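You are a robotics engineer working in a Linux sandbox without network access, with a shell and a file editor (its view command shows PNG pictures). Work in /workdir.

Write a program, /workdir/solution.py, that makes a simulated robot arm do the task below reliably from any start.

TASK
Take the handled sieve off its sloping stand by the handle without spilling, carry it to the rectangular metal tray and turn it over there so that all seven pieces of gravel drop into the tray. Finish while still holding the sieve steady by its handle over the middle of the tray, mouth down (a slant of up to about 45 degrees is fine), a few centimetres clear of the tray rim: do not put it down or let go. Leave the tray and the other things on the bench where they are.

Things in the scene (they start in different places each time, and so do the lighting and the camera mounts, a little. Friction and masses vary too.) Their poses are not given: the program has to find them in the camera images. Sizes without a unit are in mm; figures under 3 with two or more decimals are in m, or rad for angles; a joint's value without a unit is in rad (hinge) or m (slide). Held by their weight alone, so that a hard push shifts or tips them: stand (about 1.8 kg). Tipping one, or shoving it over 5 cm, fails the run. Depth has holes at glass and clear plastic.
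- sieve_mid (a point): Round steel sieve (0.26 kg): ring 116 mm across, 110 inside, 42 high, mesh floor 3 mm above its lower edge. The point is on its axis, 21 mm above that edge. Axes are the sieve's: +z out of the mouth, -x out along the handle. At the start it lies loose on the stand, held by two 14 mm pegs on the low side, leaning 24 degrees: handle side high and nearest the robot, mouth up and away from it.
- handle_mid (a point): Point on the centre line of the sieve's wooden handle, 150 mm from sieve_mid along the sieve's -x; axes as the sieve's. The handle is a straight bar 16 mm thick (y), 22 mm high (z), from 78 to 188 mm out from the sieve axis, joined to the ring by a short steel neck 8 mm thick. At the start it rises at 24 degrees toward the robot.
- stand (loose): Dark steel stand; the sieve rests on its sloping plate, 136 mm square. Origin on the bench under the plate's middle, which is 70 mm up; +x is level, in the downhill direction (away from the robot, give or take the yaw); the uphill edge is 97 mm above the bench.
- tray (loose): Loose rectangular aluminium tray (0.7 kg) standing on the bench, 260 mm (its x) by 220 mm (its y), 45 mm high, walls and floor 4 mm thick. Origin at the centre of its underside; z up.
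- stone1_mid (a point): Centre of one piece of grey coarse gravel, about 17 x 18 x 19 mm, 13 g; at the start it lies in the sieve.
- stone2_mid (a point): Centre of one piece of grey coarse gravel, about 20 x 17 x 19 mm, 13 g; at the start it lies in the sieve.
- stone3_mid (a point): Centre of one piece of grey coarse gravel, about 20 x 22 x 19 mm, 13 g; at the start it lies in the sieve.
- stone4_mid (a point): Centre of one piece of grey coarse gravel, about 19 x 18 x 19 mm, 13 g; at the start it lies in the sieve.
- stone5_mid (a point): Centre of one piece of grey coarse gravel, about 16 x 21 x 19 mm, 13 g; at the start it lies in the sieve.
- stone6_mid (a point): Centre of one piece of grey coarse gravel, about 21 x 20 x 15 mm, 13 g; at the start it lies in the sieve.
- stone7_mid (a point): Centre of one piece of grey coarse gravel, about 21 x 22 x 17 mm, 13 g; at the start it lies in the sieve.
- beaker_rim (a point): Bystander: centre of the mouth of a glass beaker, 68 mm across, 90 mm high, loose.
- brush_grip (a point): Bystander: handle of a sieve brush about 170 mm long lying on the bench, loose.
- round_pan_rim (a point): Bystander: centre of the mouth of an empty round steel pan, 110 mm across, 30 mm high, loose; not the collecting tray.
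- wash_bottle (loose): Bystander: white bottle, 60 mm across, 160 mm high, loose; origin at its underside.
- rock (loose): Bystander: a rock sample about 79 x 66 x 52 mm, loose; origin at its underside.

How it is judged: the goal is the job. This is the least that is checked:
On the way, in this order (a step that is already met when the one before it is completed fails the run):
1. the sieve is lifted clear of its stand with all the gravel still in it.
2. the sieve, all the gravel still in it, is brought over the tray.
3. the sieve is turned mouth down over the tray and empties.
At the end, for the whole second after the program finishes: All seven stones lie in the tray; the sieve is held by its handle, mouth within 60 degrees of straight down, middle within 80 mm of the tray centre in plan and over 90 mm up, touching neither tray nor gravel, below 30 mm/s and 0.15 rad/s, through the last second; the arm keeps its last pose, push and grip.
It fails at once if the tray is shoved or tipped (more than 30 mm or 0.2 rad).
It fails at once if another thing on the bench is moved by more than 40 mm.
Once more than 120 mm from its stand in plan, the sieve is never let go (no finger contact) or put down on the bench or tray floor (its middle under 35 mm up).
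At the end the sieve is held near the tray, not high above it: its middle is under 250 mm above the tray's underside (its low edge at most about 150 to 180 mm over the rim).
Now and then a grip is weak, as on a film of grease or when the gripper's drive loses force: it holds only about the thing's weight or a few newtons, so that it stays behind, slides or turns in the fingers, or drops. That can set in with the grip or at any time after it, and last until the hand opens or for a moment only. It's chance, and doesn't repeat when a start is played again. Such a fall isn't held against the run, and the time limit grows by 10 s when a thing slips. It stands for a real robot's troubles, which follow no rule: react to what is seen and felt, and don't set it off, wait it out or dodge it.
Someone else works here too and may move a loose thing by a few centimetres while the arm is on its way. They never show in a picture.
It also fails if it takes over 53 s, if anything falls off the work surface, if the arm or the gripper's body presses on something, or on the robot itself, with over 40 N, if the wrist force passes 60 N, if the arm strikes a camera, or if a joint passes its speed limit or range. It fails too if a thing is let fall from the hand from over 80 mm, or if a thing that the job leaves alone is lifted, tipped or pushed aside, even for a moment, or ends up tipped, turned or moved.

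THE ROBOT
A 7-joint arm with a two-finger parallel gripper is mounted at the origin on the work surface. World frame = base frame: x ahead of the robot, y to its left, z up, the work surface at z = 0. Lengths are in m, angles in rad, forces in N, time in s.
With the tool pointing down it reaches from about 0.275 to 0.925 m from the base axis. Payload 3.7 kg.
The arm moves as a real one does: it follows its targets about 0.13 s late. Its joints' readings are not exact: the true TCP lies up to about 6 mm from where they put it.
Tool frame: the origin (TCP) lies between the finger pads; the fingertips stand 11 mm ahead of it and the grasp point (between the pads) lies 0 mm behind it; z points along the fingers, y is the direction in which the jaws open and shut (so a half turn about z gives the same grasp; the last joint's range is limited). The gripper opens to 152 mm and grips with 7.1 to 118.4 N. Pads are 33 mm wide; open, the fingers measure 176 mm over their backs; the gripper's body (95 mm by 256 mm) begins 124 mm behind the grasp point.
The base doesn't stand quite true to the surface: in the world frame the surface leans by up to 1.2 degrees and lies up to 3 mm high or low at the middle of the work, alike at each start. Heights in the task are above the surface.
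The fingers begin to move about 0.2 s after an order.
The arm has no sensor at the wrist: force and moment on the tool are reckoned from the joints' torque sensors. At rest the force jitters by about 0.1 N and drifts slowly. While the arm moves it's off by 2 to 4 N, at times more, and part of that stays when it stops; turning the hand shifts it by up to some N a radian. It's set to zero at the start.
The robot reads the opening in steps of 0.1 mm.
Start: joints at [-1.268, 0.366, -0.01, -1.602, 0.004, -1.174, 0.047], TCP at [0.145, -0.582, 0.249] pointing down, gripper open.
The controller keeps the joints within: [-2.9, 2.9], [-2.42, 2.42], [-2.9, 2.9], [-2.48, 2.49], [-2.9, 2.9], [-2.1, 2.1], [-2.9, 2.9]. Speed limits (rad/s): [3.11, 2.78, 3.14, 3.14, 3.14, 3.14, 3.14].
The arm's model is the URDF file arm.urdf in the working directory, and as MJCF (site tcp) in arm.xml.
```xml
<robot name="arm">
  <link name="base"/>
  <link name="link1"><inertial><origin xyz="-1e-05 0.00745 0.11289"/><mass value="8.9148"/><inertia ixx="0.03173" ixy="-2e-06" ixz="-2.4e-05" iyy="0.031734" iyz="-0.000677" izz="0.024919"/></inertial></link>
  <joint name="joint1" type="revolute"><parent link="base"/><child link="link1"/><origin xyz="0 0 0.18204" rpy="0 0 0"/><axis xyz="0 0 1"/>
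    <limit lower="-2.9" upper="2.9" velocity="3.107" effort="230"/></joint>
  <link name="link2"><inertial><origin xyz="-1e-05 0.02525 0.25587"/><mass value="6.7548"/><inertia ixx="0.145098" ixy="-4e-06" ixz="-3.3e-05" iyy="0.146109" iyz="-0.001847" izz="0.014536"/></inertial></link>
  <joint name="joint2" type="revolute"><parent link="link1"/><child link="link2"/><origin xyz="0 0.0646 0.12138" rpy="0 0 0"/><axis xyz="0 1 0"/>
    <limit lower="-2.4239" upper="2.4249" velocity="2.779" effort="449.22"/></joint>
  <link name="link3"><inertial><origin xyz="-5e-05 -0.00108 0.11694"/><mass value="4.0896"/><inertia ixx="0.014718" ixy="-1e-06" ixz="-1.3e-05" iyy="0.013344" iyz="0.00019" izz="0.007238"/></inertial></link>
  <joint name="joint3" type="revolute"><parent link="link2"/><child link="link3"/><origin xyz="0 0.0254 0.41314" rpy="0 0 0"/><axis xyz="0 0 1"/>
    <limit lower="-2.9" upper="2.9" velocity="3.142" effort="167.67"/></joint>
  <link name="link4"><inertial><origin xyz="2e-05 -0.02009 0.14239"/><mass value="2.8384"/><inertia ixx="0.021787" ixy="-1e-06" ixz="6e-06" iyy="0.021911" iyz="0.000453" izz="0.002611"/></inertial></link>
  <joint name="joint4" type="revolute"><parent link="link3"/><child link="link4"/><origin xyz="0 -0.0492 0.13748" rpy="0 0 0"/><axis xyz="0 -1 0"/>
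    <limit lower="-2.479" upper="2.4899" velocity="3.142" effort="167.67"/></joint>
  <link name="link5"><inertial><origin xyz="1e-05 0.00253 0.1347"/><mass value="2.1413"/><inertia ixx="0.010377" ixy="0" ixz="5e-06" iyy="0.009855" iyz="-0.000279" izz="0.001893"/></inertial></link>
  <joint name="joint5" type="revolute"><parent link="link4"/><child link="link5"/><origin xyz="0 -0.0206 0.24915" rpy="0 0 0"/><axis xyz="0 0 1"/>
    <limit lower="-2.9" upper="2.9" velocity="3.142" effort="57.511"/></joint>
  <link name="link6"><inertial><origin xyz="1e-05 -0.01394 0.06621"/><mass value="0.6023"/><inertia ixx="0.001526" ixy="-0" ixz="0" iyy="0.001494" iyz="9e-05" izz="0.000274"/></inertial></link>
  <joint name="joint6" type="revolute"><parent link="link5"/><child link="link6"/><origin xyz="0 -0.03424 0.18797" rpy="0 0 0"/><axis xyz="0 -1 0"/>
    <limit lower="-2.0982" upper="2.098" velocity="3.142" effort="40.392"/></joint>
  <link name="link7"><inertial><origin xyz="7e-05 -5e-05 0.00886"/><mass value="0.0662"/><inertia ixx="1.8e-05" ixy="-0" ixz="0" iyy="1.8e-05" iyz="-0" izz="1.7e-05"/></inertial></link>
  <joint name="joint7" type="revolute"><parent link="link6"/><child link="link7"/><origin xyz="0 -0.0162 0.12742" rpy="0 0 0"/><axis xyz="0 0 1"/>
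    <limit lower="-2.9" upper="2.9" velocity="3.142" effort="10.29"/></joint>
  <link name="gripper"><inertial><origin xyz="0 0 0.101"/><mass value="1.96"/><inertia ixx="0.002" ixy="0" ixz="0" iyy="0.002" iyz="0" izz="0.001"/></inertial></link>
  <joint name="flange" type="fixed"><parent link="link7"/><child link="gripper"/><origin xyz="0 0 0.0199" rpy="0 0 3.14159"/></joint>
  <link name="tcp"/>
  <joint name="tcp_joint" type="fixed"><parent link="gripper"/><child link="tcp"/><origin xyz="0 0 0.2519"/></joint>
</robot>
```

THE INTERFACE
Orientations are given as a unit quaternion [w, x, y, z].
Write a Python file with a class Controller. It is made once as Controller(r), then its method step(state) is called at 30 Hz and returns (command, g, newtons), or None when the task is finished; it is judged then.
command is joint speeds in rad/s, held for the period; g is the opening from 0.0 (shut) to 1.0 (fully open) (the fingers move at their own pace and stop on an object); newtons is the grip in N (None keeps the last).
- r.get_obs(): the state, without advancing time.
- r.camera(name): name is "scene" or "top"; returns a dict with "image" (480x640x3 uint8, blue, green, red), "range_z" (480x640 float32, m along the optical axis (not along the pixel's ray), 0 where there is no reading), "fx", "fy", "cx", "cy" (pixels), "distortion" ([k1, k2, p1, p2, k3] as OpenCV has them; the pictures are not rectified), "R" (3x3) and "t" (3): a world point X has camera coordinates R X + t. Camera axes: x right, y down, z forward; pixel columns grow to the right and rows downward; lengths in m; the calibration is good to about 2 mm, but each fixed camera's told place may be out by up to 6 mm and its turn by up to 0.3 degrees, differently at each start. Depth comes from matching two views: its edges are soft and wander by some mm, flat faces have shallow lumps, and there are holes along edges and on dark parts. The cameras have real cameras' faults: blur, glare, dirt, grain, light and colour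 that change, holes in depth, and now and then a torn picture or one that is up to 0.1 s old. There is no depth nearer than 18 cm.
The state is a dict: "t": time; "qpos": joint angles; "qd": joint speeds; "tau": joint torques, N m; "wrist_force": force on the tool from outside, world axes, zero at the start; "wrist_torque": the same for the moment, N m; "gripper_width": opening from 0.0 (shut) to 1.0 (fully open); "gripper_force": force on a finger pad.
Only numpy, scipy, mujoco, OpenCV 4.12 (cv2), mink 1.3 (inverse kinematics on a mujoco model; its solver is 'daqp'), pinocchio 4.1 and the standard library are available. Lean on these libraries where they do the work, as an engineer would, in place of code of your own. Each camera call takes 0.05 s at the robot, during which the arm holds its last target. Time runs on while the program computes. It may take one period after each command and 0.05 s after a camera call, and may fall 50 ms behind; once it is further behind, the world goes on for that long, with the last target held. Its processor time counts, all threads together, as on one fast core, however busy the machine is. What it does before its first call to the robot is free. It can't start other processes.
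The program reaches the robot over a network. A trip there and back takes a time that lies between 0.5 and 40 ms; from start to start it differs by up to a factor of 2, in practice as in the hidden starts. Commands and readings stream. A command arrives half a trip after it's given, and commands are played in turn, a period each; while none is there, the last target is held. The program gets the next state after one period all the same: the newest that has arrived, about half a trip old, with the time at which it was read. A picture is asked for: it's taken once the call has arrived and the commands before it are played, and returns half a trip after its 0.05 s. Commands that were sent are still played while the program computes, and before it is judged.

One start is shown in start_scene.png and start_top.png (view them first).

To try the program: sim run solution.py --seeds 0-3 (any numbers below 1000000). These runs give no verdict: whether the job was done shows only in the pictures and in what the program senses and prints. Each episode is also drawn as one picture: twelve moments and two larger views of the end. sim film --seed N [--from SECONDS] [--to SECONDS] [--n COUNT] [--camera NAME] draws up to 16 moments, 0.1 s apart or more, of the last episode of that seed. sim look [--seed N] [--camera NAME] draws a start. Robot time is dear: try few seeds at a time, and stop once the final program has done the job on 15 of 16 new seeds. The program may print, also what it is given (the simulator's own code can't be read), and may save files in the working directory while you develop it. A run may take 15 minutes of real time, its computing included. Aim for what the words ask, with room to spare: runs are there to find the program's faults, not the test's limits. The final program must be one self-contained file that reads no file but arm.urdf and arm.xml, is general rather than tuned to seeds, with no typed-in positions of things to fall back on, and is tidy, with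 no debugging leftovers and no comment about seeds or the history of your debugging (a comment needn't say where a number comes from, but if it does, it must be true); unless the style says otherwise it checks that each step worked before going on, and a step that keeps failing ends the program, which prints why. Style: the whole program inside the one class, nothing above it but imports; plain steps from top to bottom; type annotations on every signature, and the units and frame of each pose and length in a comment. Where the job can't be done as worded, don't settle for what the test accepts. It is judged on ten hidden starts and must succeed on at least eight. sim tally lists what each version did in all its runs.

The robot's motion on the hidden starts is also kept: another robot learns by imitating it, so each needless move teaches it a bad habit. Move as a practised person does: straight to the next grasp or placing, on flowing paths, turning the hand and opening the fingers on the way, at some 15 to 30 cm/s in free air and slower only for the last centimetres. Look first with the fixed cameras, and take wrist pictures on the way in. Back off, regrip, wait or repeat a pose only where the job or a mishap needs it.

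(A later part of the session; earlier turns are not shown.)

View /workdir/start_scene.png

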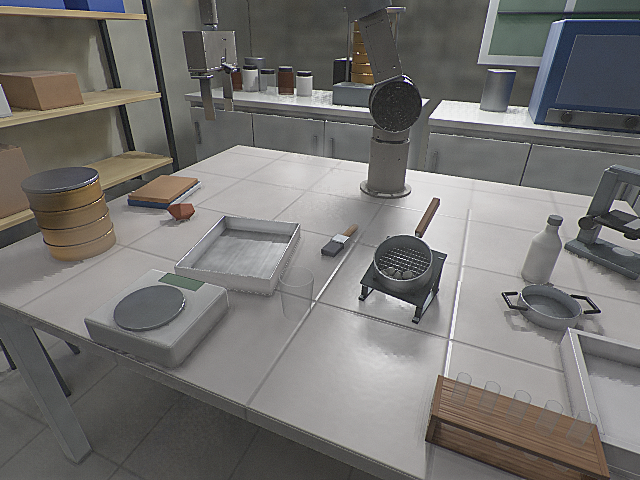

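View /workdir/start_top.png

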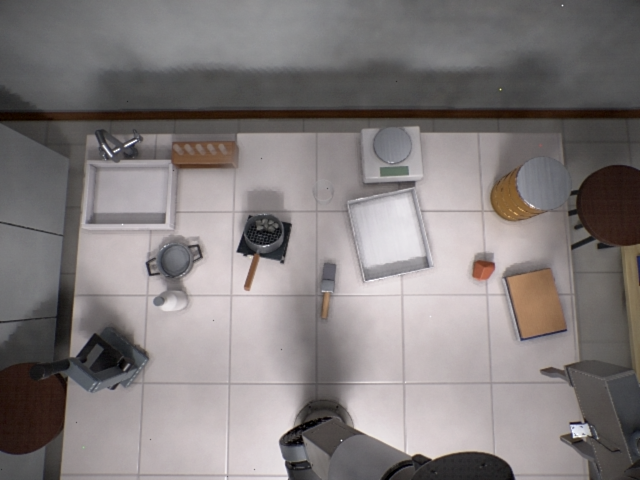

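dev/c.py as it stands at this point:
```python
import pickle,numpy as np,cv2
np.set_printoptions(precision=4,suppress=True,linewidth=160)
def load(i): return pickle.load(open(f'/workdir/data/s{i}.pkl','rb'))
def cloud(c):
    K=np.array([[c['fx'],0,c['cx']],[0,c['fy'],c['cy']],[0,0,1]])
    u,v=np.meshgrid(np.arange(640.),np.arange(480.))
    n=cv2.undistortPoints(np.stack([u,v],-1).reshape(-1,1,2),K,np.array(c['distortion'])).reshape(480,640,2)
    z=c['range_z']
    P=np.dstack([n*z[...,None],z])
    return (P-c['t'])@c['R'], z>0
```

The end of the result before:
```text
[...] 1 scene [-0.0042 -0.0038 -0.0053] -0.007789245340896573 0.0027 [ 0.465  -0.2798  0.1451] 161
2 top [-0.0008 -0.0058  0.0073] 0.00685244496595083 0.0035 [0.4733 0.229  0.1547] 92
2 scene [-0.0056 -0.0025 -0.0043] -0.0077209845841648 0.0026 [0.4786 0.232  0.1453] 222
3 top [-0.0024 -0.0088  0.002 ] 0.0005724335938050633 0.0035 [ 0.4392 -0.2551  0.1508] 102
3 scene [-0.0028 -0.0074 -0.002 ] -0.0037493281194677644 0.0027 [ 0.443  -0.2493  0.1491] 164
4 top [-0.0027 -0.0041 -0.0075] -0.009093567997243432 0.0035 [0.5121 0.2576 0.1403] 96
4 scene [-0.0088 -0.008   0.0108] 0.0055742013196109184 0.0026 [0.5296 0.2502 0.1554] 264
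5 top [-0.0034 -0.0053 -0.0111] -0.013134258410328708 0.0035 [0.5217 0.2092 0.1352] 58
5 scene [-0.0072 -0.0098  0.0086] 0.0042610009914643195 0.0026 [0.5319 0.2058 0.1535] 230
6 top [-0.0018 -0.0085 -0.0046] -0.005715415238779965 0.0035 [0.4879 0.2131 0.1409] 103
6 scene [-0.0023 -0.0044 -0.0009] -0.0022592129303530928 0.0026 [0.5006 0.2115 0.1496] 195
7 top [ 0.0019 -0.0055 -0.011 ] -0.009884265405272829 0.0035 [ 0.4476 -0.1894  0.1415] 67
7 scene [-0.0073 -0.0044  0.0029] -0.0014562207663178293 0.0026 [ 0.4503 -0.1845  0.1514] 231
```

```bash
cd /workdir; cat > dev/k2.py <<'E'
import numpy as np, mujoco, mink, time
from scipy.spatial.transform import Rotation as Rot
np.set_printoptions(precision=2,suppress=True,linewidth=160)
m=mujoco.MjModel.from_xml_path('arm.xml'); cfg=mink.Configuration(m)
q0=np.array([-1.268, 0.366, -0.01, -1.602, 0.004, -1.174, 0.047])
ft=mink.FrameTask('tcp','site',1.,.3); pt=mink.PostureTask(m,1e-2); p2=mink.PostureTask(m,np.array([0,0,3e-3,0,0,0,0]));p2.set_target(np.zeros(7))
lim=[mink.ConfigurationLimit(m,min_distance_from_limits=.05)]
def ik(T,n=3):
    ft.set_target(mink.SE3.from_matrix(T))
    for i in range(n):
        pt.set_target(cfg.q)
        cfg.integrate_inplace(mink.solve_ik(cfg,[ft,pt,p2],1.,'daqp',limits=lim),1.)
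    return np.linalg.norm(ft.compute_error(cfg))
def S(p,y,pi,r):
    T=np.eye(4);T[:3,:3]=Rot.from_euler('ZYX',[y,pi,r],degrees=True).as_matrix();T[:3,3]=p;return T
def G(a,d=.115):
    a=np.radians(a);z=np.array([np.cos(a),0,-np.sin(a)]);y=np.array([0,-1,0.])
    T=np.eye(4);T[:3,:3]=np.c_[np.cross(y,z),y,z];T[0,3]=-d;return T
a=38
for sy in (1,-1):
  for yaw in (-25,5):
   for fy in (50,70):
    for roll in (180,-180):
        cfg.update(np.array([sy*.35,0.1,0,-2.2,0,-.3,0]))
        e=ik(S([.62,sy*.22,.09],yaw*sy,24,0)@G(a),40)
        keys=np.array([[.62,sy*.22,.09,yaw*sy,24,0],[.63,sy*.22,.16,yaw*sy,24,0],[.65,-sy*.21,.15,-sy*fy,30,0],[.65,-sy*.21,.135,-sy*fy,36,roll*sy]])
        Q=[cfg.q];E=[];K=[cfg.q];Z=[]
        t0=time.time()
        for k in range(3):
            for s in np.linspace(0,1,31)[1:]:
                v=keys[k]*(1-s)+keys[k+1]*s
                E.append(ik(S(v[:3],*v[3:])@G(a),2));Q.append(cfg.q);Z.append(cfg.data.xpos[6,2])
            K.append(cfg.q)
        Q=np.array(Q);D=abs(np.diff(Q,axis=0))
        print(sy,yaw,fy,roll,'err %.3f'%max(E),'travel',D.sum(0),'%.1f'%D.sum(),'maxstep %.2f'%D.max(),'minz %.2f'%min(Z),'t %.2f'%(time.time()-t0))
        print('     ',K[0],K[2],K[3])
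E
python3 dev/k2.py
```

```text
1 -25 50 180 err 1.893 travel [12.52  8.93 14.06  0.95  8.3   7.62  7.48] 59.9 maxstep 5.23 minz 0.16 t 0.08
      [ 1.22  1.8  -2.13 -2.06 -1.46  1.71  2.85] [ 0.72  0.99 -1.54 -1.91 -2.01  0.99  2.85] [-2.1  -0.84  2.85 -2.21  1.89  1.32  2.85]
1 -25 50 -180 err 0.002 travel [1.08 1.67 1.13 1.24 1.4  2.01 1.25] 9.8 maxstep 0.13 minz 0.20 t 0.06
      [ 1.22  1.8  -2.13 -2.06 -1.46  1.71  2.85] [ 0.72  0.99 -1.54 -1.91 -2.01  0.99  2.85] [ 1.23  1.84 -1.4  -2.25 -2.84 -0.16  1.6 ]
1 -25 70 180 err 2.527 travel [4.45 2.   5.44 4.04 4.81 3.11 0.47] 24.3 maxstep 1.34 minz 0.19 t 0.11
      [ 1.22  1.8  -2.13 -2.06 -1.46  1.71  2.85] [ 0.3   1.75 -2.39 -1.89 -1.48  2.05  2.85] [ 0.65  1.02 -0.3  -1.81  1.78  1.41  2.78]
1 -25 70 -180 err 0.073 travel [1.78 1.14 1.65 1.58 1.61 1.93 1.32] 11.0 maxstep 0.12 minz 0.20 t 0.10
      [ 1.22  1.8  -2.13 -2.06 -1.46  1.71  2.85] [ 0.3   1.75 -2.39 -1.89 -1.48  2.05  2.85] [ 1.15  1.85 -1.54 -1.85 -2.85  0.52  1.54]
1 5 50 180 err 1.154 travel [4.11 3.73 4.34 1.04 4.05 3.98 6.18] 27.4 maxstep 0.76 minz 0.20 t 0.07
      [ 0.77  0.27 -0.24 -2.34 -0.97 -0.18  1.38] [ 0.07  0.26 -0.07 -1.99 -0.44 -0.68  1.2 ] [ 1.24  1.9  -1.45 -2.17  2.83 -0.09  2.23]
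1 5 50 -180 err 0.000 travel [1.25 1.06 0.81 1.22 1.94 1.52 1.46] 9.3 maxstep 0.18 minz 0.19 t 0.06
      [ 0.77  0.27 -0.24 -2.34 -0.97 -0.18  1.38] [ 0.07  0.26 -0.07 -1.99 -0.44 -0.68  1.2 ] [ 0.61  1.01 -0.28 -2.43 -1.86 -1.45  0.33]
1 5 70 180 err 0.002 travel [1.74 1.4  2.12 1.72 3.77 2.96 2.45] 16.2 maxstep 0.34 minz 0.19 t 0.08
      [ 0.77  0.27 -0.24 -2.34 -0.97 -0.18  1.38] [ 0.14  0.38 -0.07 -1.82 -0.45 -0.89  1.58] [ 0.68  1.04 -0.36 -1.8   1.8   1.37  2.77]
1 5 70 -180 err 0.000 travel [1.01 1.08 0.61 1.66 1.6  1.76 2.62] 10.3 maxstep 0.09 minz 0.19 t 0.12
      [ 0.77  0.27 -0.24 -2.34 -0.97 -0.18  1.38] [ 0.14  0.38 -0.07 -1.82 -0.45 -0.89  1.58] [ 0.45  0.96  0.01 -2.09 -1.47 -1.63 -0.1 ]
-1 -25 50 180 err 1.468 travel [6.86 4.71 7.56 1.29 6.82 5.25 4.08] 36.6 maxstep 2.06 minz 0.26 t 0.10
      [-0.99  0.33  0.34 -2.03  0.56 -0.65 -1.55] [ 0.02  0.24  0.08 -1.93  0.37 -0.73 -1.02] [ 1.1  -0.87 -0.79 -1.95 -1.54 -0.17 -2.85]
-1 -25 50 -180 err 0.000 travel [1.6  0.89 0.47 1.27 1.66 1.18 1.55] 8.6 maxstep 0.08 minz 0.19 t 0.12
      [-0.99  0.33  0.34 -2.03  0.56 -0.65 -1.55] [ 0.02  0.24  0.08 -1.93  0.37 -0.73 -1.02] [-0.56  0.95  0.02 -2.25  1.72 -1.6  -0.07]
-1 -25 70 180 err 0.279 travel [4.09 3.   4.76 1.5  4.08 3.83 1.67] 22.9 maxstep 1.06 minz 0.20 t 0.10
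      [-0.99  0.33  0.34 -2.03  0.56 -0.65 -1.55] [-0.07  0.35  0.1  -1.75  0.4  -0.94 -1.43] [-0.13  1.07 -0.54 -1.93 -1.58  2.03 -2.85]
-1 -25 70 -180 err 0.000 travel [1.31 0.85 0.56 1.48 1.32 1.32 1.94] 8.8 maxstep 0.09 minz 0.19 t 0.09
      [-0.99  0.33  0.34 -2.03  0.56 -0.65 -1.55] [-0.07  0.35  0.1  -1.75  0.4  -0.94 -1.43] [-0.46  0.97 -0.06 -1.85  1.46 -1.7   0.32]
-1 5 50 180 err 1.469 travel [6.4  4.81 7.44 1.29 6.88 5.38 4.09] 36.3 maxstep 2.06 minz 0.26 t 0.12
      [-0.53  0.21  0.06 -2.23  0.6  -0.3  -0.93] [-0.    0.23  0.12 -1.93  0.36 -0.73 -1.01] [ 1.1  -0.87 -0.79 -1.95 -1.54 -0.17 -2.85]
-1 5 50 -180 err 0.000 travel [1.08 0.97 0.33 1.28 1.66 1.3  1.5 ] 8.1 maxstep 0.08 minz 0.19 t 0.12
      [-0.53  0.21  0.06 -2.23  0.6  -0.3  -0.93] [-0.    0.23  0.12 -1.93  0.36 -0.73 -1.01] [-0.56  0.95  0.02 -2.25  1.72 -1.6  -0.07]
-1 5 70 180 err 0.279 travel [3.63 3.17 4.57 1.64 4.23 4.18 2.46] 23.9 maxstep 1.06 minz 0.20 t 0.12
      [-0.53  0.21  0.06 -2.23  0.6  -0.3  -0.93] [-0.1   0.35  0.14 -1.76  0.39 -0.93 -1.42] [-0.13  1.07 -0.54 -1.93 -1.58  2.03 -2.85]
-1 5 70 -180 err 0.000 travel [0.83 1.03 0.43 1.63 1.47 1.67 2.7 ] 9.8 maxstep 0.09 minz 0.19 t 0.12
      [-0.53  0.21  0.06 -2.23  0.6  -0.3  -0.93] [-0.1   0.35  0.14 -1.76  0.39 -0.93 -1.42] [-0.46  0.97 -0.06 -1.85  1.46 -1.7   0.32]
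```

```bash
cd /workdir; cat > solution.py <<'E'
from collections import deque
from typing import Any, Callable, Generator, Optional

import cv2
import mink
import mujoco
import numpy as np
from scipy.optimize import least_squares
from scipy.spatial.transform import Rotation, Slerp


class Controller:
    DT = 1 / 30
    CELL = 0.005
    AREA = np.array([[0.20, -0.65], [1.00, 0.65]])
    LEAN = np.radians(24)
    SIEVE_HEIGHT = 0.089
    GRIP_OUT = 0.112
    GRIP_ANGLE = np.radians(41)
    JAW_SPAN = 0.152
    GRIP_FORCE = 90.0

    def __init__(self, r: Any) -> None:
        model = mujoco.MjModel.from_xml_path("arm.xml")
        self.arm = mink.Configuration(model)
        self.felt = mink.Configuration(model)
        self.reach = mink.FrameTask("tcp", "site", position_cost=1.0, orientation_cost=0.3)
        self.calm = mink.DampingTask(model, cost=0.02)
        self.posture = mink.PostureTask(model, cost=np.array([0, 0, 6, 0, 1, 2, 0]) * 1e-3)
        self.posture.set_target(np.array([0, 0, 0, 0, 0, -1.2, 0]))
        self.limits = [mink.ConfigurationLimit(model, min_distance_from_limits=0.05)]
        self.r = r
        self.rays = {}
        self.planes = {}
        self.opening = 1.0
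        self.script = self.job()

    def step(self, state):
        self.state = state
        try:
            return next(self.script)
        except StopIteration:
            return None
        except RuntimeError as why:
            print(f"Stopped: {why}")
            return None

    def job(self):
        self.target = self.state["qpos"].copy()
        self.arm.update(self.target)
        self.recent = deque([self.target] * 13, maxlen=13)
        top, scene = self.look("top"), self.look("scene")
        both = np.vstack([top, scene])
        sieve = self.find_sieve(both)
        tray = self.find_tray(both)
        seen = self.find_sieve(scene, sieve)
        grip = self.pose([-self.GRIP_OUT, 0, -0.002], 0, self.GRIP_ANGLE) @ self.pose([0, 0, 0], 0, np.pi / 2) @ self.pose([0, 0, 0], np.pi)
        grasp = sieve @ grip
        self.opening = 0.07 / self.JAW_SPAN
        back = -(grasp[:3, 2] + [0, 0, -1]) / 2
        yield from self.swing(self.shifted(grasp, 0.10 * back), 0.28)
        yield from self.move(self.shifted(grasp, 0.035 * back), 0.12)
        self.note('pre')
        now = self.find_sieve(self.look("scene"), seen)
        print('moved', now[:3, 3] - seen[:3, 3], self.yaw(now) - self.yaw(seen))
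        sieve = now @ np.linalg.inv(seen) @ sieve
        grasp = sieve @ grip
        yield from self.move(self.shifted(grasp, 0.03 * back), 0.10)
        yield from self.move(grasp, 0.08)
        yield from self.hold(0.25)
        self.opening = 0.0
        self.note('close')
        for _ in range(60):
            yield from self.hold(self.DT)
            if self.state["gripper_force"] > 0.8 * self.GRIP_FORCE:
                break
        print('width', self.state["gripper_width"] * 152, self.state["gripper_force"], self.state['t'])
        self.note('lift')
        lifted = self.shifted(sieve, 0.03 * sieve[:3, 2])
        yield from self.move(lifted @ grip, 0.08)
        lifted = self.shifted(lifted, [0, 0, 0.05])
        yield from self.move(lifted @ grip, 0.12)
        self.note('lifted', True)
        side = np.sign(np.cross(sieve[:3, 3], tray[:3, 3])[2])
        yaw = np.arctan2(tray[1, 3], tray[0, 3]) + side * np.radians(42)
        over = self.pose(tray[:3, 3] + [0, 0, 0.15], yaw, self.LEAN)
        yield from self.move(over, 0.25, grip)
        self.note('over', True)
        for k in range(1, 13):
            s = k / 12
            p = self.pose(tray[:3, 3] + [0, 0, 0.15 - 0.015 * min(1, 2 * s)], yaw, self.LEAN + s * np.radians(13), side * np.pi * s)
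            yield from self.move(p, 0.2, grip)
        yield from self.hold(0.8)
        self.note('end', True)
        print('done', self.state['t'])

    def note(self, name, pics=False):
        pass

    # motion
    def send(self):
        self.recent.append(self.arm.q)
        smooth = np.average(self.recent, axis=0, weights=np.hanning(15)[1:-1])
        speed = np.clip((smooth - self.target) / self.DT, -2.0, 2.0)
        self.target = self.target + speed * self.DT
        yield speed, self.opening, self.GRIP_FORCE

    def hold(self, seconds):
        for _ in range(round(seconds / self.DT)):
            yield from self.send()

    def solve(self, tcp, rounds):
        self.reach.set_target(mink.SE3.from_matrix(tcp))
        for _ in range(rounds):
            dq = mink.solve_ik(self.arm, [self.reach, self.calm, self.posture], 1.0, "daqp", limits=self.limits)
            self.arm.integrate_inplace(dq * min(1.0, 0.2 / max(np.abs(dq).max(), 1e-9)), 1.0)

    def planned(self):
        return self.arm.get_transform_frame_to_world("tcp", "site").as_matrix()

    def swing(self, tcp, speed):
        start, origin = self.arm.q, self.planned()
        self.solve(tcp, 80)
        goal = self.arm.q
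        seconds = max(1.08 * np.linalg.norm(tcp[:3, 3] - origin[:3, 3]) / speed, np.abs(goal - start).max() / 1.0)
        for s in np.linspace(0, 1, int(seconds / self.DT) + 2)[1:]:
            self.arm.update(start + s * (goal - start))
            yield from self.send()

    def move(self, goal, speed, grip=np.eye(4)):
        start = self.planned() @ np.linalg.inv(grip)
        turns = Rotation.from_matrix([start[:3, :3], goal[:3, :3]])
        seconds = max(np.linalg.norm(goal[:3, 3] - start[:3, 3]) / speed, (turns[0].inv() * turns[1]).magnitude() / 1.1)
        slerp = Slerp([0, 1], turns)
        for s in np.linspace(0, 1, max(1, round(seconds / self.DT)) + 1)[1:]:
            pose = start + s * (goal - start)
            pose[:3, :3] = slerp(s).as_matrix()
            self.solve(pose @ grip, 3)
            yield from self.send()

    # seeing
    def look(self, name):
        shot = self.r.camera(name)
        if name not in self.rays:
            matrix = np.array([[shot["fx"], 0, shot["cx"]], [0, shot["fy"], shot["cy"]], [0, 0, 1]])
            pixels = np.mgrid[:480, :640][::-1].reshape(2, -1).T.astype(np.float32)
            flat = cv2.undistortPoints(pixels[:, None], matrix, np.asarray(shot["distortion"]))[:, 0]
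            self.rays[name] = (np.c_[flat, np.ones(len(flat))] @ shot["R"]).astype(np.float32)
        depth = shot["range_z"].ravel()
        points = self.rays[name] * depth[:, None] - (shot["t"] @ shot["R"]).astype(np.float32)
        x, y, z = points.T
        (x0, y0), (x1, y1) = self.AREA
        points = points[(depth > 0) & (x > x0) & (x < x1) & (y > y0) & (y < y1) & (z > -0.04) & (z < 0.35)]
        if name not in self.planes:
            sample = points[::7]
            basis = np.c_[sample[:, :2], np.ones(len(sample))]
            plane = np.array([0, 0, np.median(sample[:, 2])])
            for band in (0.02, 0.01, 0.005, 0.005):
                flat = np.abs(basis @ plane - sample[:, 2]) < band
                plane = np.linalg.lstsq(basis[flat], sample[flat, 2], rcond=None)[0]
            self.planes[name] = plane
        points[:, 2] -= points[:, :2] @ self.planes[name][:2] + self.planes[name][2]
        return points[points[:, 2] > 0.012]

    def search(self, points, layers, solid, hollow, yaws, near):
        """Best (x, y, yaw) and score."""
        half = int(np.ceil(np.linalg.norm(np.vstack([solid, hollow])[:, :2], axis=1).max() / self.CELL)) + 1
        low, high = self.AREA if near is None else near[:2, 3] + np.array([[-1], [1]]) * (half * self.CELL + 0.08)
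        shape = np.ceil((high - low) / self.CELL).astype(int)

        def paint(what, corner, size):
            grid = np.zeros((*size, len(layers) - 1), np.float32)
            index = np.c_[np.round((what[:, :2] - corner) / self.CELL).astype(int), np.digitize(what[:, 2], layers) - 1]
            index = index[((index >= 0) & (index < grid.shape)).all(axis=1)]
            grid[tuple(index.T)] = 1
            return grid

        seen = cv2.dilate(paint(points, low, shape), np.ones((2, 2)))
        best = (-np.inf, None)
        for yaw in yaws:
            turn = Rotation.from_euler("z", yaw)
            full, empty = (paint(turn.apply(p), -half * self.CELL, [2 * half + 1] * 2) for p in (solid, hollow))
            _, score, _, (column, row) = cv2.minMaxLoc(cv2.matchTemplate(seen, full / full.sum() - empty / empty.sum(), cv2.TM_CCORR))
            if score > best[0]:
                best = (score, np.r_[low + (np.array([row, column]) + half) * self.CELL, yaw])
        return best

    def find_sieve(self, points, near=None):
        a = np.linspace(0, 2 * np.pi, 80)
        along = np.linspace(-0.185, -0.08, 30)
        solid = np.r_[np.c_[0.056 * np.cos(a), 0.056 * np.sin(a), 0 * a + 0.012], np.c_[along, 0 * along, 0 * along + 0.007]]
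        hollow = np.vstack([np.c_[along, 0 * along + y, 0 * along + z] for y in (-0.025, 0.025) for z in (0.007, -0.02)]
                           + [np.c_[0.03 * np.cos(a), 0.03 * np.sin(a), 0 * a + 0.04]])
        rest = self.pose([0, 0, self.SIEVE_HEIGHT], 0, self.LEAN)
        yaws = np.radians(np.arange(-60, 61, 5)) if near is None else self.yaw(near) + np.radians(np.arange(-18, 19, 6))
        score, guess = self.search(points, [0.065, 0.10, 0.13, 0.16, 0.19], self.apply(rest, solid), self.apply(rest, hollow), yaws, near)
        place = lambda v: self.pose([v[0], v[1], self.SIEVE_HEIGHT], v[2], self.LEAN)
        pose, n = self.refine(points, place, guess, self.sieve_gap)
        self.dbg = (score, guess, n)
        return pose

    def find_tray(self, points, near=None):
        def outline(inset):
            s = np.linspace(-1, 1, 70)
            square = np.vstack([np.c_[s, 0 * s + e] for e in (-1, 1)] + [np.c_[0 * s + e, s] for e in (-1, 1)])
            return np.c_[square * (np.array([0.128, 0.108]) - inset), np.full(len(square), 0.03)]
        hollow = np.vstack([outline(0.022), outline(-0.022), outline(0) + [0, 0, 0.04]])
        yaws = np.radians(np.arange(-90, 90, 4)) if near is None else self.yaw(near) + np.radians(np.arange(-16, 17, 4))
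        score, guess = self.search(points, [0.015, 0.053, 0.08], outline(0), hollow, yaws, near)
        pose, n = self.refine(points, lambda v: self.pose([v[0], v[1], 0], v[2]), guess, self.tray_gap)
        self.dbg = (score, guess, n)
        return pose

    def refine(self, points, place, guess, gap):
        close = points[np.abs(gap(self.apply(np.linalg.inv(place(guess)), points))) < 0.015]
        close = close[::1 + len(close) // 1200]
        fit = least_squares(lambda v: gap(self.apply(np.linalg.inv(place(v)), close)), guess, loss="soft_l1", f_scale=0.003, x_scale=[1, 1, 8], max_nfev=12, ftol=1e-4)
        return place(fit.x), (len(close), np.median(abs(fit.fun)))

    @staticmethod
    def sieve_gap(p):
        x, y, z = p.T
        radius = np.hypot(x, y)
        ring = np.hypot(radius - 0.0565, np.maximum(np.abs(z) - 0.021, 0))
        bar = np.linalg.norm(np.maximum(np.abs(p - [-0.123, 0, 0]) - [0.065, 0.003, 0.011], 0), axis=1)
        floor = np.hypot(np.maximum(radius - 0.07, 0), z + 0.02)
        return np.minimum(np.minimum(ring, bar), np.maximum(floor, 0.004))

    @staticmethod
    def tray_gap(p):
        wall = np.maximum(np.abs(p[:, 0]) - 0.128, np.abs(p[:, 1]) - 0.108)
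        return np.where((p[:, 2] > 0.018) & (p[:, 2] < 0.053), wall, 1.0)

    @staticmethod
    def pose(position, yaw=0.0, pitch=0.0, roll=0.0):
        matrix = np.eye(4)
        matrix[:3, :3] = Rotation.from_euler("ZYX", [yaw, pitch, roll]).as_matrix()
        matrix[:3, 3] = position
        return matrix

    @staticmethod
    def shifted(pose, offset):
        moved = pose.copy()
        moved[:3, 3] += offset
        return moved

    @staticmethod
    def apply(pose, points):
        return points @ pose[:3, :3].T + pose[:3, 3]

    @staticmethod
    def yaw(pose):
        return float(np.arctan2(pose[1, 0], pose[0, 0]))
E
cat > dev/p.py <<'E'
import sys,time; sys.path[:0]=['dev','.']
from c import *
from solution import Controller
class R:
    def __init__(s,d): s.d=d; s.k=0
    def camera(s,n): return s.d[n][s.k]
f=lambda T:np.r_[T[:2,3]*1000,np.degrees(Controller.yaw(T))].round(1)
for i in range(8):
    r=R(load(i)); c=Controller(r)
    t=time.process_time(); top,sc=c.look('top'),c.look('scene'); both=np.vstack([top,sc]); t1=time.process_time()
    s=c.find_sieve(both); a=c.dbg; t2=time.process_time(); tr=c.find_tray(both); b=c.dbg; t3=time.process_time()
    print(i,'sieve',f(s),'%.2f'%a[0],a[2],'tray',f(tr),'%.2f'%b[0],b[2],'t %.3f %.3f %.3f'%(t1-t,t2-t1,t3-t2))
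    for n in('top','scene'):
      for r.k in (1,2):
        t=time.process_time();p=c.look(n);t1=time.process_time();s2=c.find_sieve(p,s);a=c.dbg;t2=time.process_time();tr2=c.find_tray(p,tr);t3=time.process_time()
        print('    ',n,f(s2)-f(s),'%.2f'%a[0],f(tr2)-f(tr),'%.2f'%c.dbg[0],'t %.3f %.3f %.3f'%(t1-t,t2-t1,t3-t2))
E
OMP_NUM_THREADS=1 OPENBLAS_NUM_THREADS=1 python3 dev/p.py
```

```text
0 sieve [625.  195.6 -16.8] 0.97 (1200, np.float64(0.004)) tray [ 597.9 -206.3    6.5] 0.82 (1044, np.float64(0.0018978023927349874)) t 0.213 0.694 0.754
     top [ 5.5  0.3 -0.3] 0.90 [5.6 0.6 0.4] 0.99 t 0.016 0.134 0.093
     top [ 4.1 -0.2 -1.3] 0.89 [6.3 0.4 0.1] 0.97 t 0.016 0.135 0.101
     scene [-0.3 -0.5  0.4] 0.98 [-1.  -0.7 -0.1] 0.82 t 0.019 0.143 0.102
     scene [-0.4 -0.5  0.2] 0.99 [-0.9 -0.6 -0.1] 0.83 t 0.015 0.138 0.102
1 sieve [ 579.2 -244.9   14.4] 0.98 (1102, np.float64(0.004)) tray [607.3 265.1  -2.8] 0.82 (1040, np.float64(0.002458531632567658)) t 0.342 0.814 0.616
     top [-3.4 12.6  3.3] 0.86 [-6.1  9.9 -0.7] 0.94 t 0.009 0.093 0.066
     top [-3.5 10.1  2. ] 0.88 [-4.6  8.9 -0.1] 0.95 t 0.010 0.093 0.070
     scene [ 1.3 -2.5  1.2] 0.97 [ 0.3 -3.   0. ] 0.89 t 0.012 0.106 0.076
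     scene [ 1.7 -2.3  1.2] 0.95 [ 0.3 -3.2  0. ] 0.86 t 0.011 0.099 0.069
2 sieve [599.8 200.8 -14. ] 0.98 (1081, np.float64(0.004)) tray [ 586.4 -219.   -12.8] 0.78 (978, np.float64(0.002292087479820522)) t 0.145 0.602 0.587
     top [ 5.1 -3.5  0.1] 0.89 [ 5.8 -3.9  0.3] 0.98 t 0.014 0.114 0.079
     top [ 4.2 -4.4 -0.9] 0.88 [ 5.9 -3.8  0.8] 0.98 t 0.015 0.112 0.082
     scene [-1.3  1.7  0.2] 0.96 [-1.6  1.   0.1] 0.78 t 0.018 0.120 0.089
     scene [-1.9  1.8  0.3] 0.96 [-1.5  0.6 -0.2] 0.79 t 0.015 0.122 0.088
3 sieve [ 571.7 -242.8    4. ] 1.00 (971, np.float64(0.004)) tray [582.7 193.4  -9.2] 0.87 (1147, np.float64(0.0020839850759464956)) t 0.326 0.883 0.799
     top [-2.6 -5.5 -0.6] 0.88 [ 0.  -3.6 -0.3] 0.93 t 0.015 0.128 0.089
     top [-3.5 -5.  -1.2] 0.87 [ 0.5 -3.7 -0.4] 0.96 t 0.014 0.125 0.105
     scene [ 0.5  1.8 -0.8] 1.00 [0.2 1.2 0. ] 0.91 t 0.018 0.148 0.107
     scene [ 0.9  0.6 -1.7] 1.00 [ 0.1  1.3 -0.2] 0.87 t 0.018 0.154 0.110
4 sieve [645.3 220.9 -14.6] 0.95 (1161, np.float64(0.004)) tray [ 588.8 -248.2   -9.2] 0.79 (1045, np.float64(0.0021421269335701876)) t 0.264 0.747 0.591
     top [-2.2  0.7 -0.5] 0.89 [-3.  -1.   0.1] 0.97 t 0.010 0.091 0.066
     top [-3.6  2.4 -1.4] 0.88 [-2.4 -0.9  0. ] 0.98 t 0.010 0.086 0.064
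     scene [ 1.6 -1.5  0. ] 1.00 [ 0.3  0.6 -0.2] 0.81 t 0.012 0.099 0.067
     scene [ 0.9 -1.2  0. ] 0.98 [0.1 0.2 0.1] 0.80 t 0.011 0.098 0.068
5 sieve [652.7 225.4   8.7] 0.98 (1169, np.float64(0.004)) tray [ 598.9 -225.2   -8. ] 0.78 (1055, np.float64(0.0027156880584406906)) t 0.303 0.753 0.746
     top [-5.9  4.6  1. ] 0.86 [-5.  -4.  -0.6] 0.98 t 0.008 0.085 0.061
     top [-4.7  3.8  0.7] 0.91 [-4.8 -4.2 -0.5] 0.94 t 0.010 0.084 0.062
     scene [-0.2 -1.2 -0.3] 0.98 [1.3 0.6 0.1] 0.82 t 0.011 0.092 0.065
     scene [-0.2 -1.4  0.1] 1.00 [ 1.1  0.8 -0.1] 0.82 t 0.011 0.092 0.065
6 sieve [623.  204.8  -3.7] 0.96 (1074, np.float64(0.004)) tray [ 614.  -228.9   -5.2] 0.79 (1120, np.float64(0.0019697385960820712)) t 0.264 0.639 0.757
     top [-5.1  1.1  0.1] 0.91 [-3.4 -2.8  1.5] 0.94 t 0.016 0.137 0.103
     top [-6.1  2.9  0. ] 0.90 [-2.5 -2.5  1.1] 0.95 t 0.013 0.140 0.100
     scene [1.5 0.6 0.9] 0.99 [0.7 0.5 0.2] 0.83 t 0.018 0.144 0.104
     scene [0.8 0.5 0.7] 0.99 [0.8 0.8 0.3] 0.79 t 0.019 0.139 0.102
7 sieve [ 576.7 -208.4  -10.2] 1.00 (1040, np.float64(0.004)) tray [612.6 262.4   9.3] 0.86 (1024, np.float64(0.0013497203821919712)) t 0.270 0.867 0.689
     top [ 2.9 -2.1  2.6] 0.91 [ 6.4 -0.8  0.1] 0.95 t 0.016 0.116 0.090
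     top [ 3.2 -3.5  1.8] 0.90 [ 5.7 -1.9 -0.1] 0.97 t 0.012 0.129 0.096
     scene [-1.8  0.9 -1. ] 1.00 [-0.7  1.1 -0.3] 0.85 t 0.017 0.131 0.099
     scene [-0.9  1.1 -0.6] 1.00 [-0.6  1.4 -0.3] 0.90 t 0.018 0.140 0.109
```

```bash
cd /workdir; python3 - <<'E'
s=open('solution.py').read()
a=s.index('    def search('); b=s.index('    def find_sieve')
s=s[:a]+'''    def search(self, points, layers, solid, hollow, yaws, near):
        """Best (x, y, yaw) and score."""
        model = np.vstack([solid, hollow])
        margin = int(np.linalg.norm(model[:, :2], axis=1).max() / self.CELL) + 2
        low, high = self.AREA if near is None else near[:2, 3] + np.array([[-0.08], [0.08]])
        shape = np.ceil((high - low) / self.CELL).astype(int)
        grid = np.zeros((len(layers) - 1, *(shape + 2 * margin)), np.uint8)
        cells = np.c_[np.digitize(points[:, 2], layers) - 1, np.floor((points[:, :2] - low) / self.CELL).astype(int) + margin]
        grid[tuple(cells[((cells >= 0) & (cells < grid.shape)).all(axis=1)].T)] = 1
        grid = np.array([cv2.dilate(layer, np.ones((2, 2), np.uint8)) for layer in grid])
        shifts = np.lib.stride_tricks.sliding_window_view(grid, shape, axis=(1, 2))
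        best = (-np.inf, None)
        for yaw in yaws:
            rows, columns = np.round(self.apply(self.pose([0, 0, 0], yaw), model)[:, :2] / self.CELL).astype(int).T + margin
            hits = shifts[np.digitize(model[:, 2], layers) - 1, rows, columns]
            score = hits[:len(solid)].sum(axis=0, dtype=np.uint8) / len(solid) - hits[len(solid):].sum(axis=0, dtype=np.uint8) / len(hollow)
            if score.max() > best[0]:
                best = (score.max(), np.r_[low + np.array(np.unravel_index(score.argmax(), shape)) * self.CELL, yaw])
        return best

'''+s[b:]
s=s.replace("np.linspace(0, 2 * np.pi, 80)","np.linspace(0, 2 * np.pi, 24, endpoint=False)").replace("-0.08, 30)","-0.08, 14)").replace("np.linspace(-1, 1, 70)","np.linspace(-0.95, 0.95, 14)").replace("CELL = 0.005","CELL = 0.006")
s=s.replace('''        both = np.vstack([top, scene])
        sieve = self.find_sieve(both)
        tray = self.find_tray(both)
        seen = self.find_sieve(scene, sieve)
''','''        rough = self.find_sieve(np.vstack([top, scene]))
        a, b = self.find_sieve(top, rough), self.find_sieve(scene, rough)
        half = (b[:3, 3] - a[:3, 3]) / 2
        self.bias = {"top": half, "scene": -half}
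        both = np.vstack([top + half, scene - half])
        sieve = self.find_sieve(both, rough)
        tray = self.find_tray(both)
        print('sieve', sieve[:2, 3], self.yaw(sieve), 'tray', tray[:2, 3], 'half', half)
''').replace('''self.look("scene"), seen)
        print('moved', now[:3, 3] - seen[:3, 3], self.yaw(now) - self.yaw(seen))
        sieve = now @ np.linalg.inv(seen) @ sieve
''','''self.look("scene"), sieve)
        print('moved', now[:3, 3] - sieve[:3, 3], self.yaw(now) - self.yaw(sieve), self.dbg)
        sieve = now
''').replace("return points[points[:, 2] > 0.012]","return points[points[:, 2] > 0.012] + self.bias.get(name, 0)").replace("self.planes = {}","self.planes = {}\n        self.bias = {}")
open('solution.py','w').write(s)
E
OMP_NUM_THREADS=1 OPENBLAS_NUM_THREADS=1 python3 dev/p.py | awk 'NR%5==1||NR%5==2||NR%5==4'
cat > dev/log.py <<'E'
import sys,pickle,time,numpy as np
sys.path.insert(0,'/workdir')
import solution
np.set_printoptions(precision=4,suppress=True,linewidth=160)
class Tap:
    def __init__(s,r,o): s.r=r;s.o=o
    def get_obs(s): return s.r.get_obs()
    def camera(s,n):
        c=s.r.camera(n); s.o.shots.append((n,len(s.o.rows),s.o.tag,c)); return c
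class Controller(solution.Controller):
    def __init__(self,r):
        self.rows=[];self.shots=[];self.tag='start';self.notes=[]
        super().__init__(Tap(r,self))
    def note(self,name,pics=False):
        self.tag=name;self.notes.append((name,len(self.rows),self.state['t']))
        if pics or name=='pre':
            self.r.camera('top')
            if pics:self.r.camera('scene')
    def step(self,s):
        t=time.process_time()
        out=super().step(s)
        self.rows.append(dict(s,target=self.target.copy(),cpu=time.process_time()-t,g=self.opening))
        if out is None:
            fn='/workdir/data/run_%d.pkl'%(time.time_ns()//1000%10**10)
            pickle.dump(dict(rows=self.rows,shots=self.shots,notes=self.notes),open(fn,'wb'));print(fn,self.notes)
        return out
E
sim run dev/log.py --seeds 0-1
```

```text
0 sieve [624.6 195.4 -16.9] 1.00 (1186, np.float64(0.004)) tray [ 597.8 -206.3    6.5] 0.74 (1052, np.float64(0.0019514778125189758)) t 0.665 0.076 0.133
     top [ 5.1  0.7 -0.4] 0.95 [5.7 0.6 0.4] 0.98 t 0.013 0.031 0.013
     scene [-0.4 -0.2  0.5] 1.00 [-1.  -0.7 -0.1] 0.78 t 0.018 0.026 0.019
1 sieve [ 579.4 -244.5   14.4] 0.99 (1105, np.float64(0.004)) tray [607.2 264.6  -2.7] 0.76 (1034, np.float64(0.0023350077843464975)) t 0.312 0.060 0.133
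     top [-4.7 11.2  3.1] 0.95 [-6.  10.4 -0.8] 0.93 t 0.016 0.018 0.013
     scene [ 1.1 -2.9  1.3] 1.00 [ 0.3 -2.2 -0.1] 0.86 t 0.017 0.028 0.016
2 sieve [598.7 201.2 -14. ] 1.00 (1049, np.float64(0.004)) tray [ 586.5 -219.   -12.7] 0.73 (977, np.float64(0.00234962173977471)) t 1.025 0.046 0.089
     top [ 7.  -4.7 -0.2] 0.90 [ 5.7 -3.9  0.2] 0.98 t 0.012 0.016 0.011
     scene [-2.6  2.   0. ] 0.97 [-1.5  1.  -0.1] 0.76 t 0.013 0.020 0.014
3 sieve [ 571.8 -243.8    3.5] 0.99 (951, np.float64(0.004)) tray [582.5 193.   -9.1] 0.83 (1148, np.float64(0.002143766028547406)) t 1.639 0.043 0.099
     top [-2.2 -5.1 -0.2] 0.93 [ 0.2 -3.2 -0.4] 0.96 t 0.011 0.015 0.011
     scene [ 0.4  2.4 -0.3] 0.99 [ 0.4  1.6 -0.1] 0.89 t 0.012 0.022 0.013
4 sieve [646.4 219.7 -14.8] 0.96 (1003, np.float64(0.004)) tray [ 588.9 -248.2   -9.2] 0.74 (1038, np.float64(0.002189685892978667)) t 2.471 0.057 0.102
     top [-2.2  1.4 -0.4] 0.95 [-3. -1.  0.] 0.98 t 0.014 0.015 0.010
     scene [-0.7  0.5  0.3] 1.00 [0.  0.3 0. ] 0.79 t 0.017 0.027 0.017
5 sieve [651.4 225.5   8.6] 1.00 (1113, np.float64(0.004)) tray [ 598.9 -225.4   -7.8] 0.74 (1065, np.float64(0.0027808433630613916)) t 2.008 0.054 0.095
     top [-4.5  4.3  1. ] 0.92 [-5.  -3.9 -0.8] 0.98 t 0.013 0.016 0.010
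     scene [ 0.6 -1.3  0.2] 1.00 [ 1.   0.8 -0.1] 0.78 t 0.015 0.028 0.018
6 sieve [621.6 205.5  -3.4] 0.99 (1021, np.float64(0.004)) tray [ 613.9 -229.    -5.2] 0.77 (1134, np.float64(0.0020628581663641385)) t 2.665 0.063 0.114
     top [-4.7  0.  -0.4] 0.90 [-3.3 -2.7  1.5] 0.93 t 0.015 0.020 0.013
     scene [ 3. -1.  0.] 1.00 [1.  0.7 0.1] 0.80 t 0.016 0.032 0.020
7 sieve [ 576.2 -208.4  -10.1] 0.99 (1024, np.float64(0.004)) tray [612.7 262.3   9.2] 0.80 (1032, np.float64(0.0013477921018535954)) t 1.373 0.056 0.139
     top [ 4.2 -3.4  1.5] 0.97 [ 6.3 -0.7  0.2] 0.96 t 0.012 0.017 0.012
     scene [-1.6  0.9 -1.1] 0.99 [-0.9  1.3 -0.1] 0.85 t 0.020 0.034 0.028
seed 0: ran (13.62 s, 0.72 s of it while the program computed)
  peaks (forces smoothed over 0.04 s; joint_speed as a share of its limit): {'wrist_N': 9.23, 'joint_speed': 0.28}
  printed:
    sieve [0.626  0.1966] -0.281323962069391 tray [ 0.5993 -0.2061] half [-0.0015 -0.0005  0.    ]
    moved [ 0.     -0.0007  0.    ] -0.006469243472746133 (np.float64(0.9875), array([ 0.624 ,  0.2006, -0.2813]), (1071, np.float64(0.004)))
    width 15.658551941238194 89.29692615678505 6.05
    done 12.225
    /workdir/data/run_2378193134.pkl [('pre', 119, 4.7833), ('close', 139, 5.55), ('lift', 154, 6.05), ('lifted', 177, 6.8167), ('over', 225, 8.5167), ('end', 333, 12.225)]
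seed 1: ran (12.67 s, 1.02 s of it while the program computed)
  peaks (forces smoothed over 0.04 s; joint_speed as a share of its limit): {'wrist_N': 5.63, 'joint_speed': 0.28}
  printed:
    sieve [ 0.5768 -0.2401] 0.2954753106837226 tray [0.6051 0.2685] half [ 0.0024 -0.0067  0.    ]
    moved [0.0009 0.0002 0.    ] -0.014213911897452025 (np.float64(0.9875), array([ 0.5688, -0.2421,  0.2955]), (921, np.float64(0.004)))
    width 15.539926547743967 89.90601897239685 4.6583
    done 11.2667
    /workdir/data/run_2378772491.pkl [('pre', 67, 3.3583), ('close', 88, 4.1583), ('lift', 103, 4.6583), ('lifted', 126, 5.425), ('over', 187, 7.5667), ('end', 295, 11.2667)]
seed 0 drawn, picture: /workdir/pics/film_10_0.png
seed 1 drawn, picture: /workdir/pics/film_10_1.png
2 run
```

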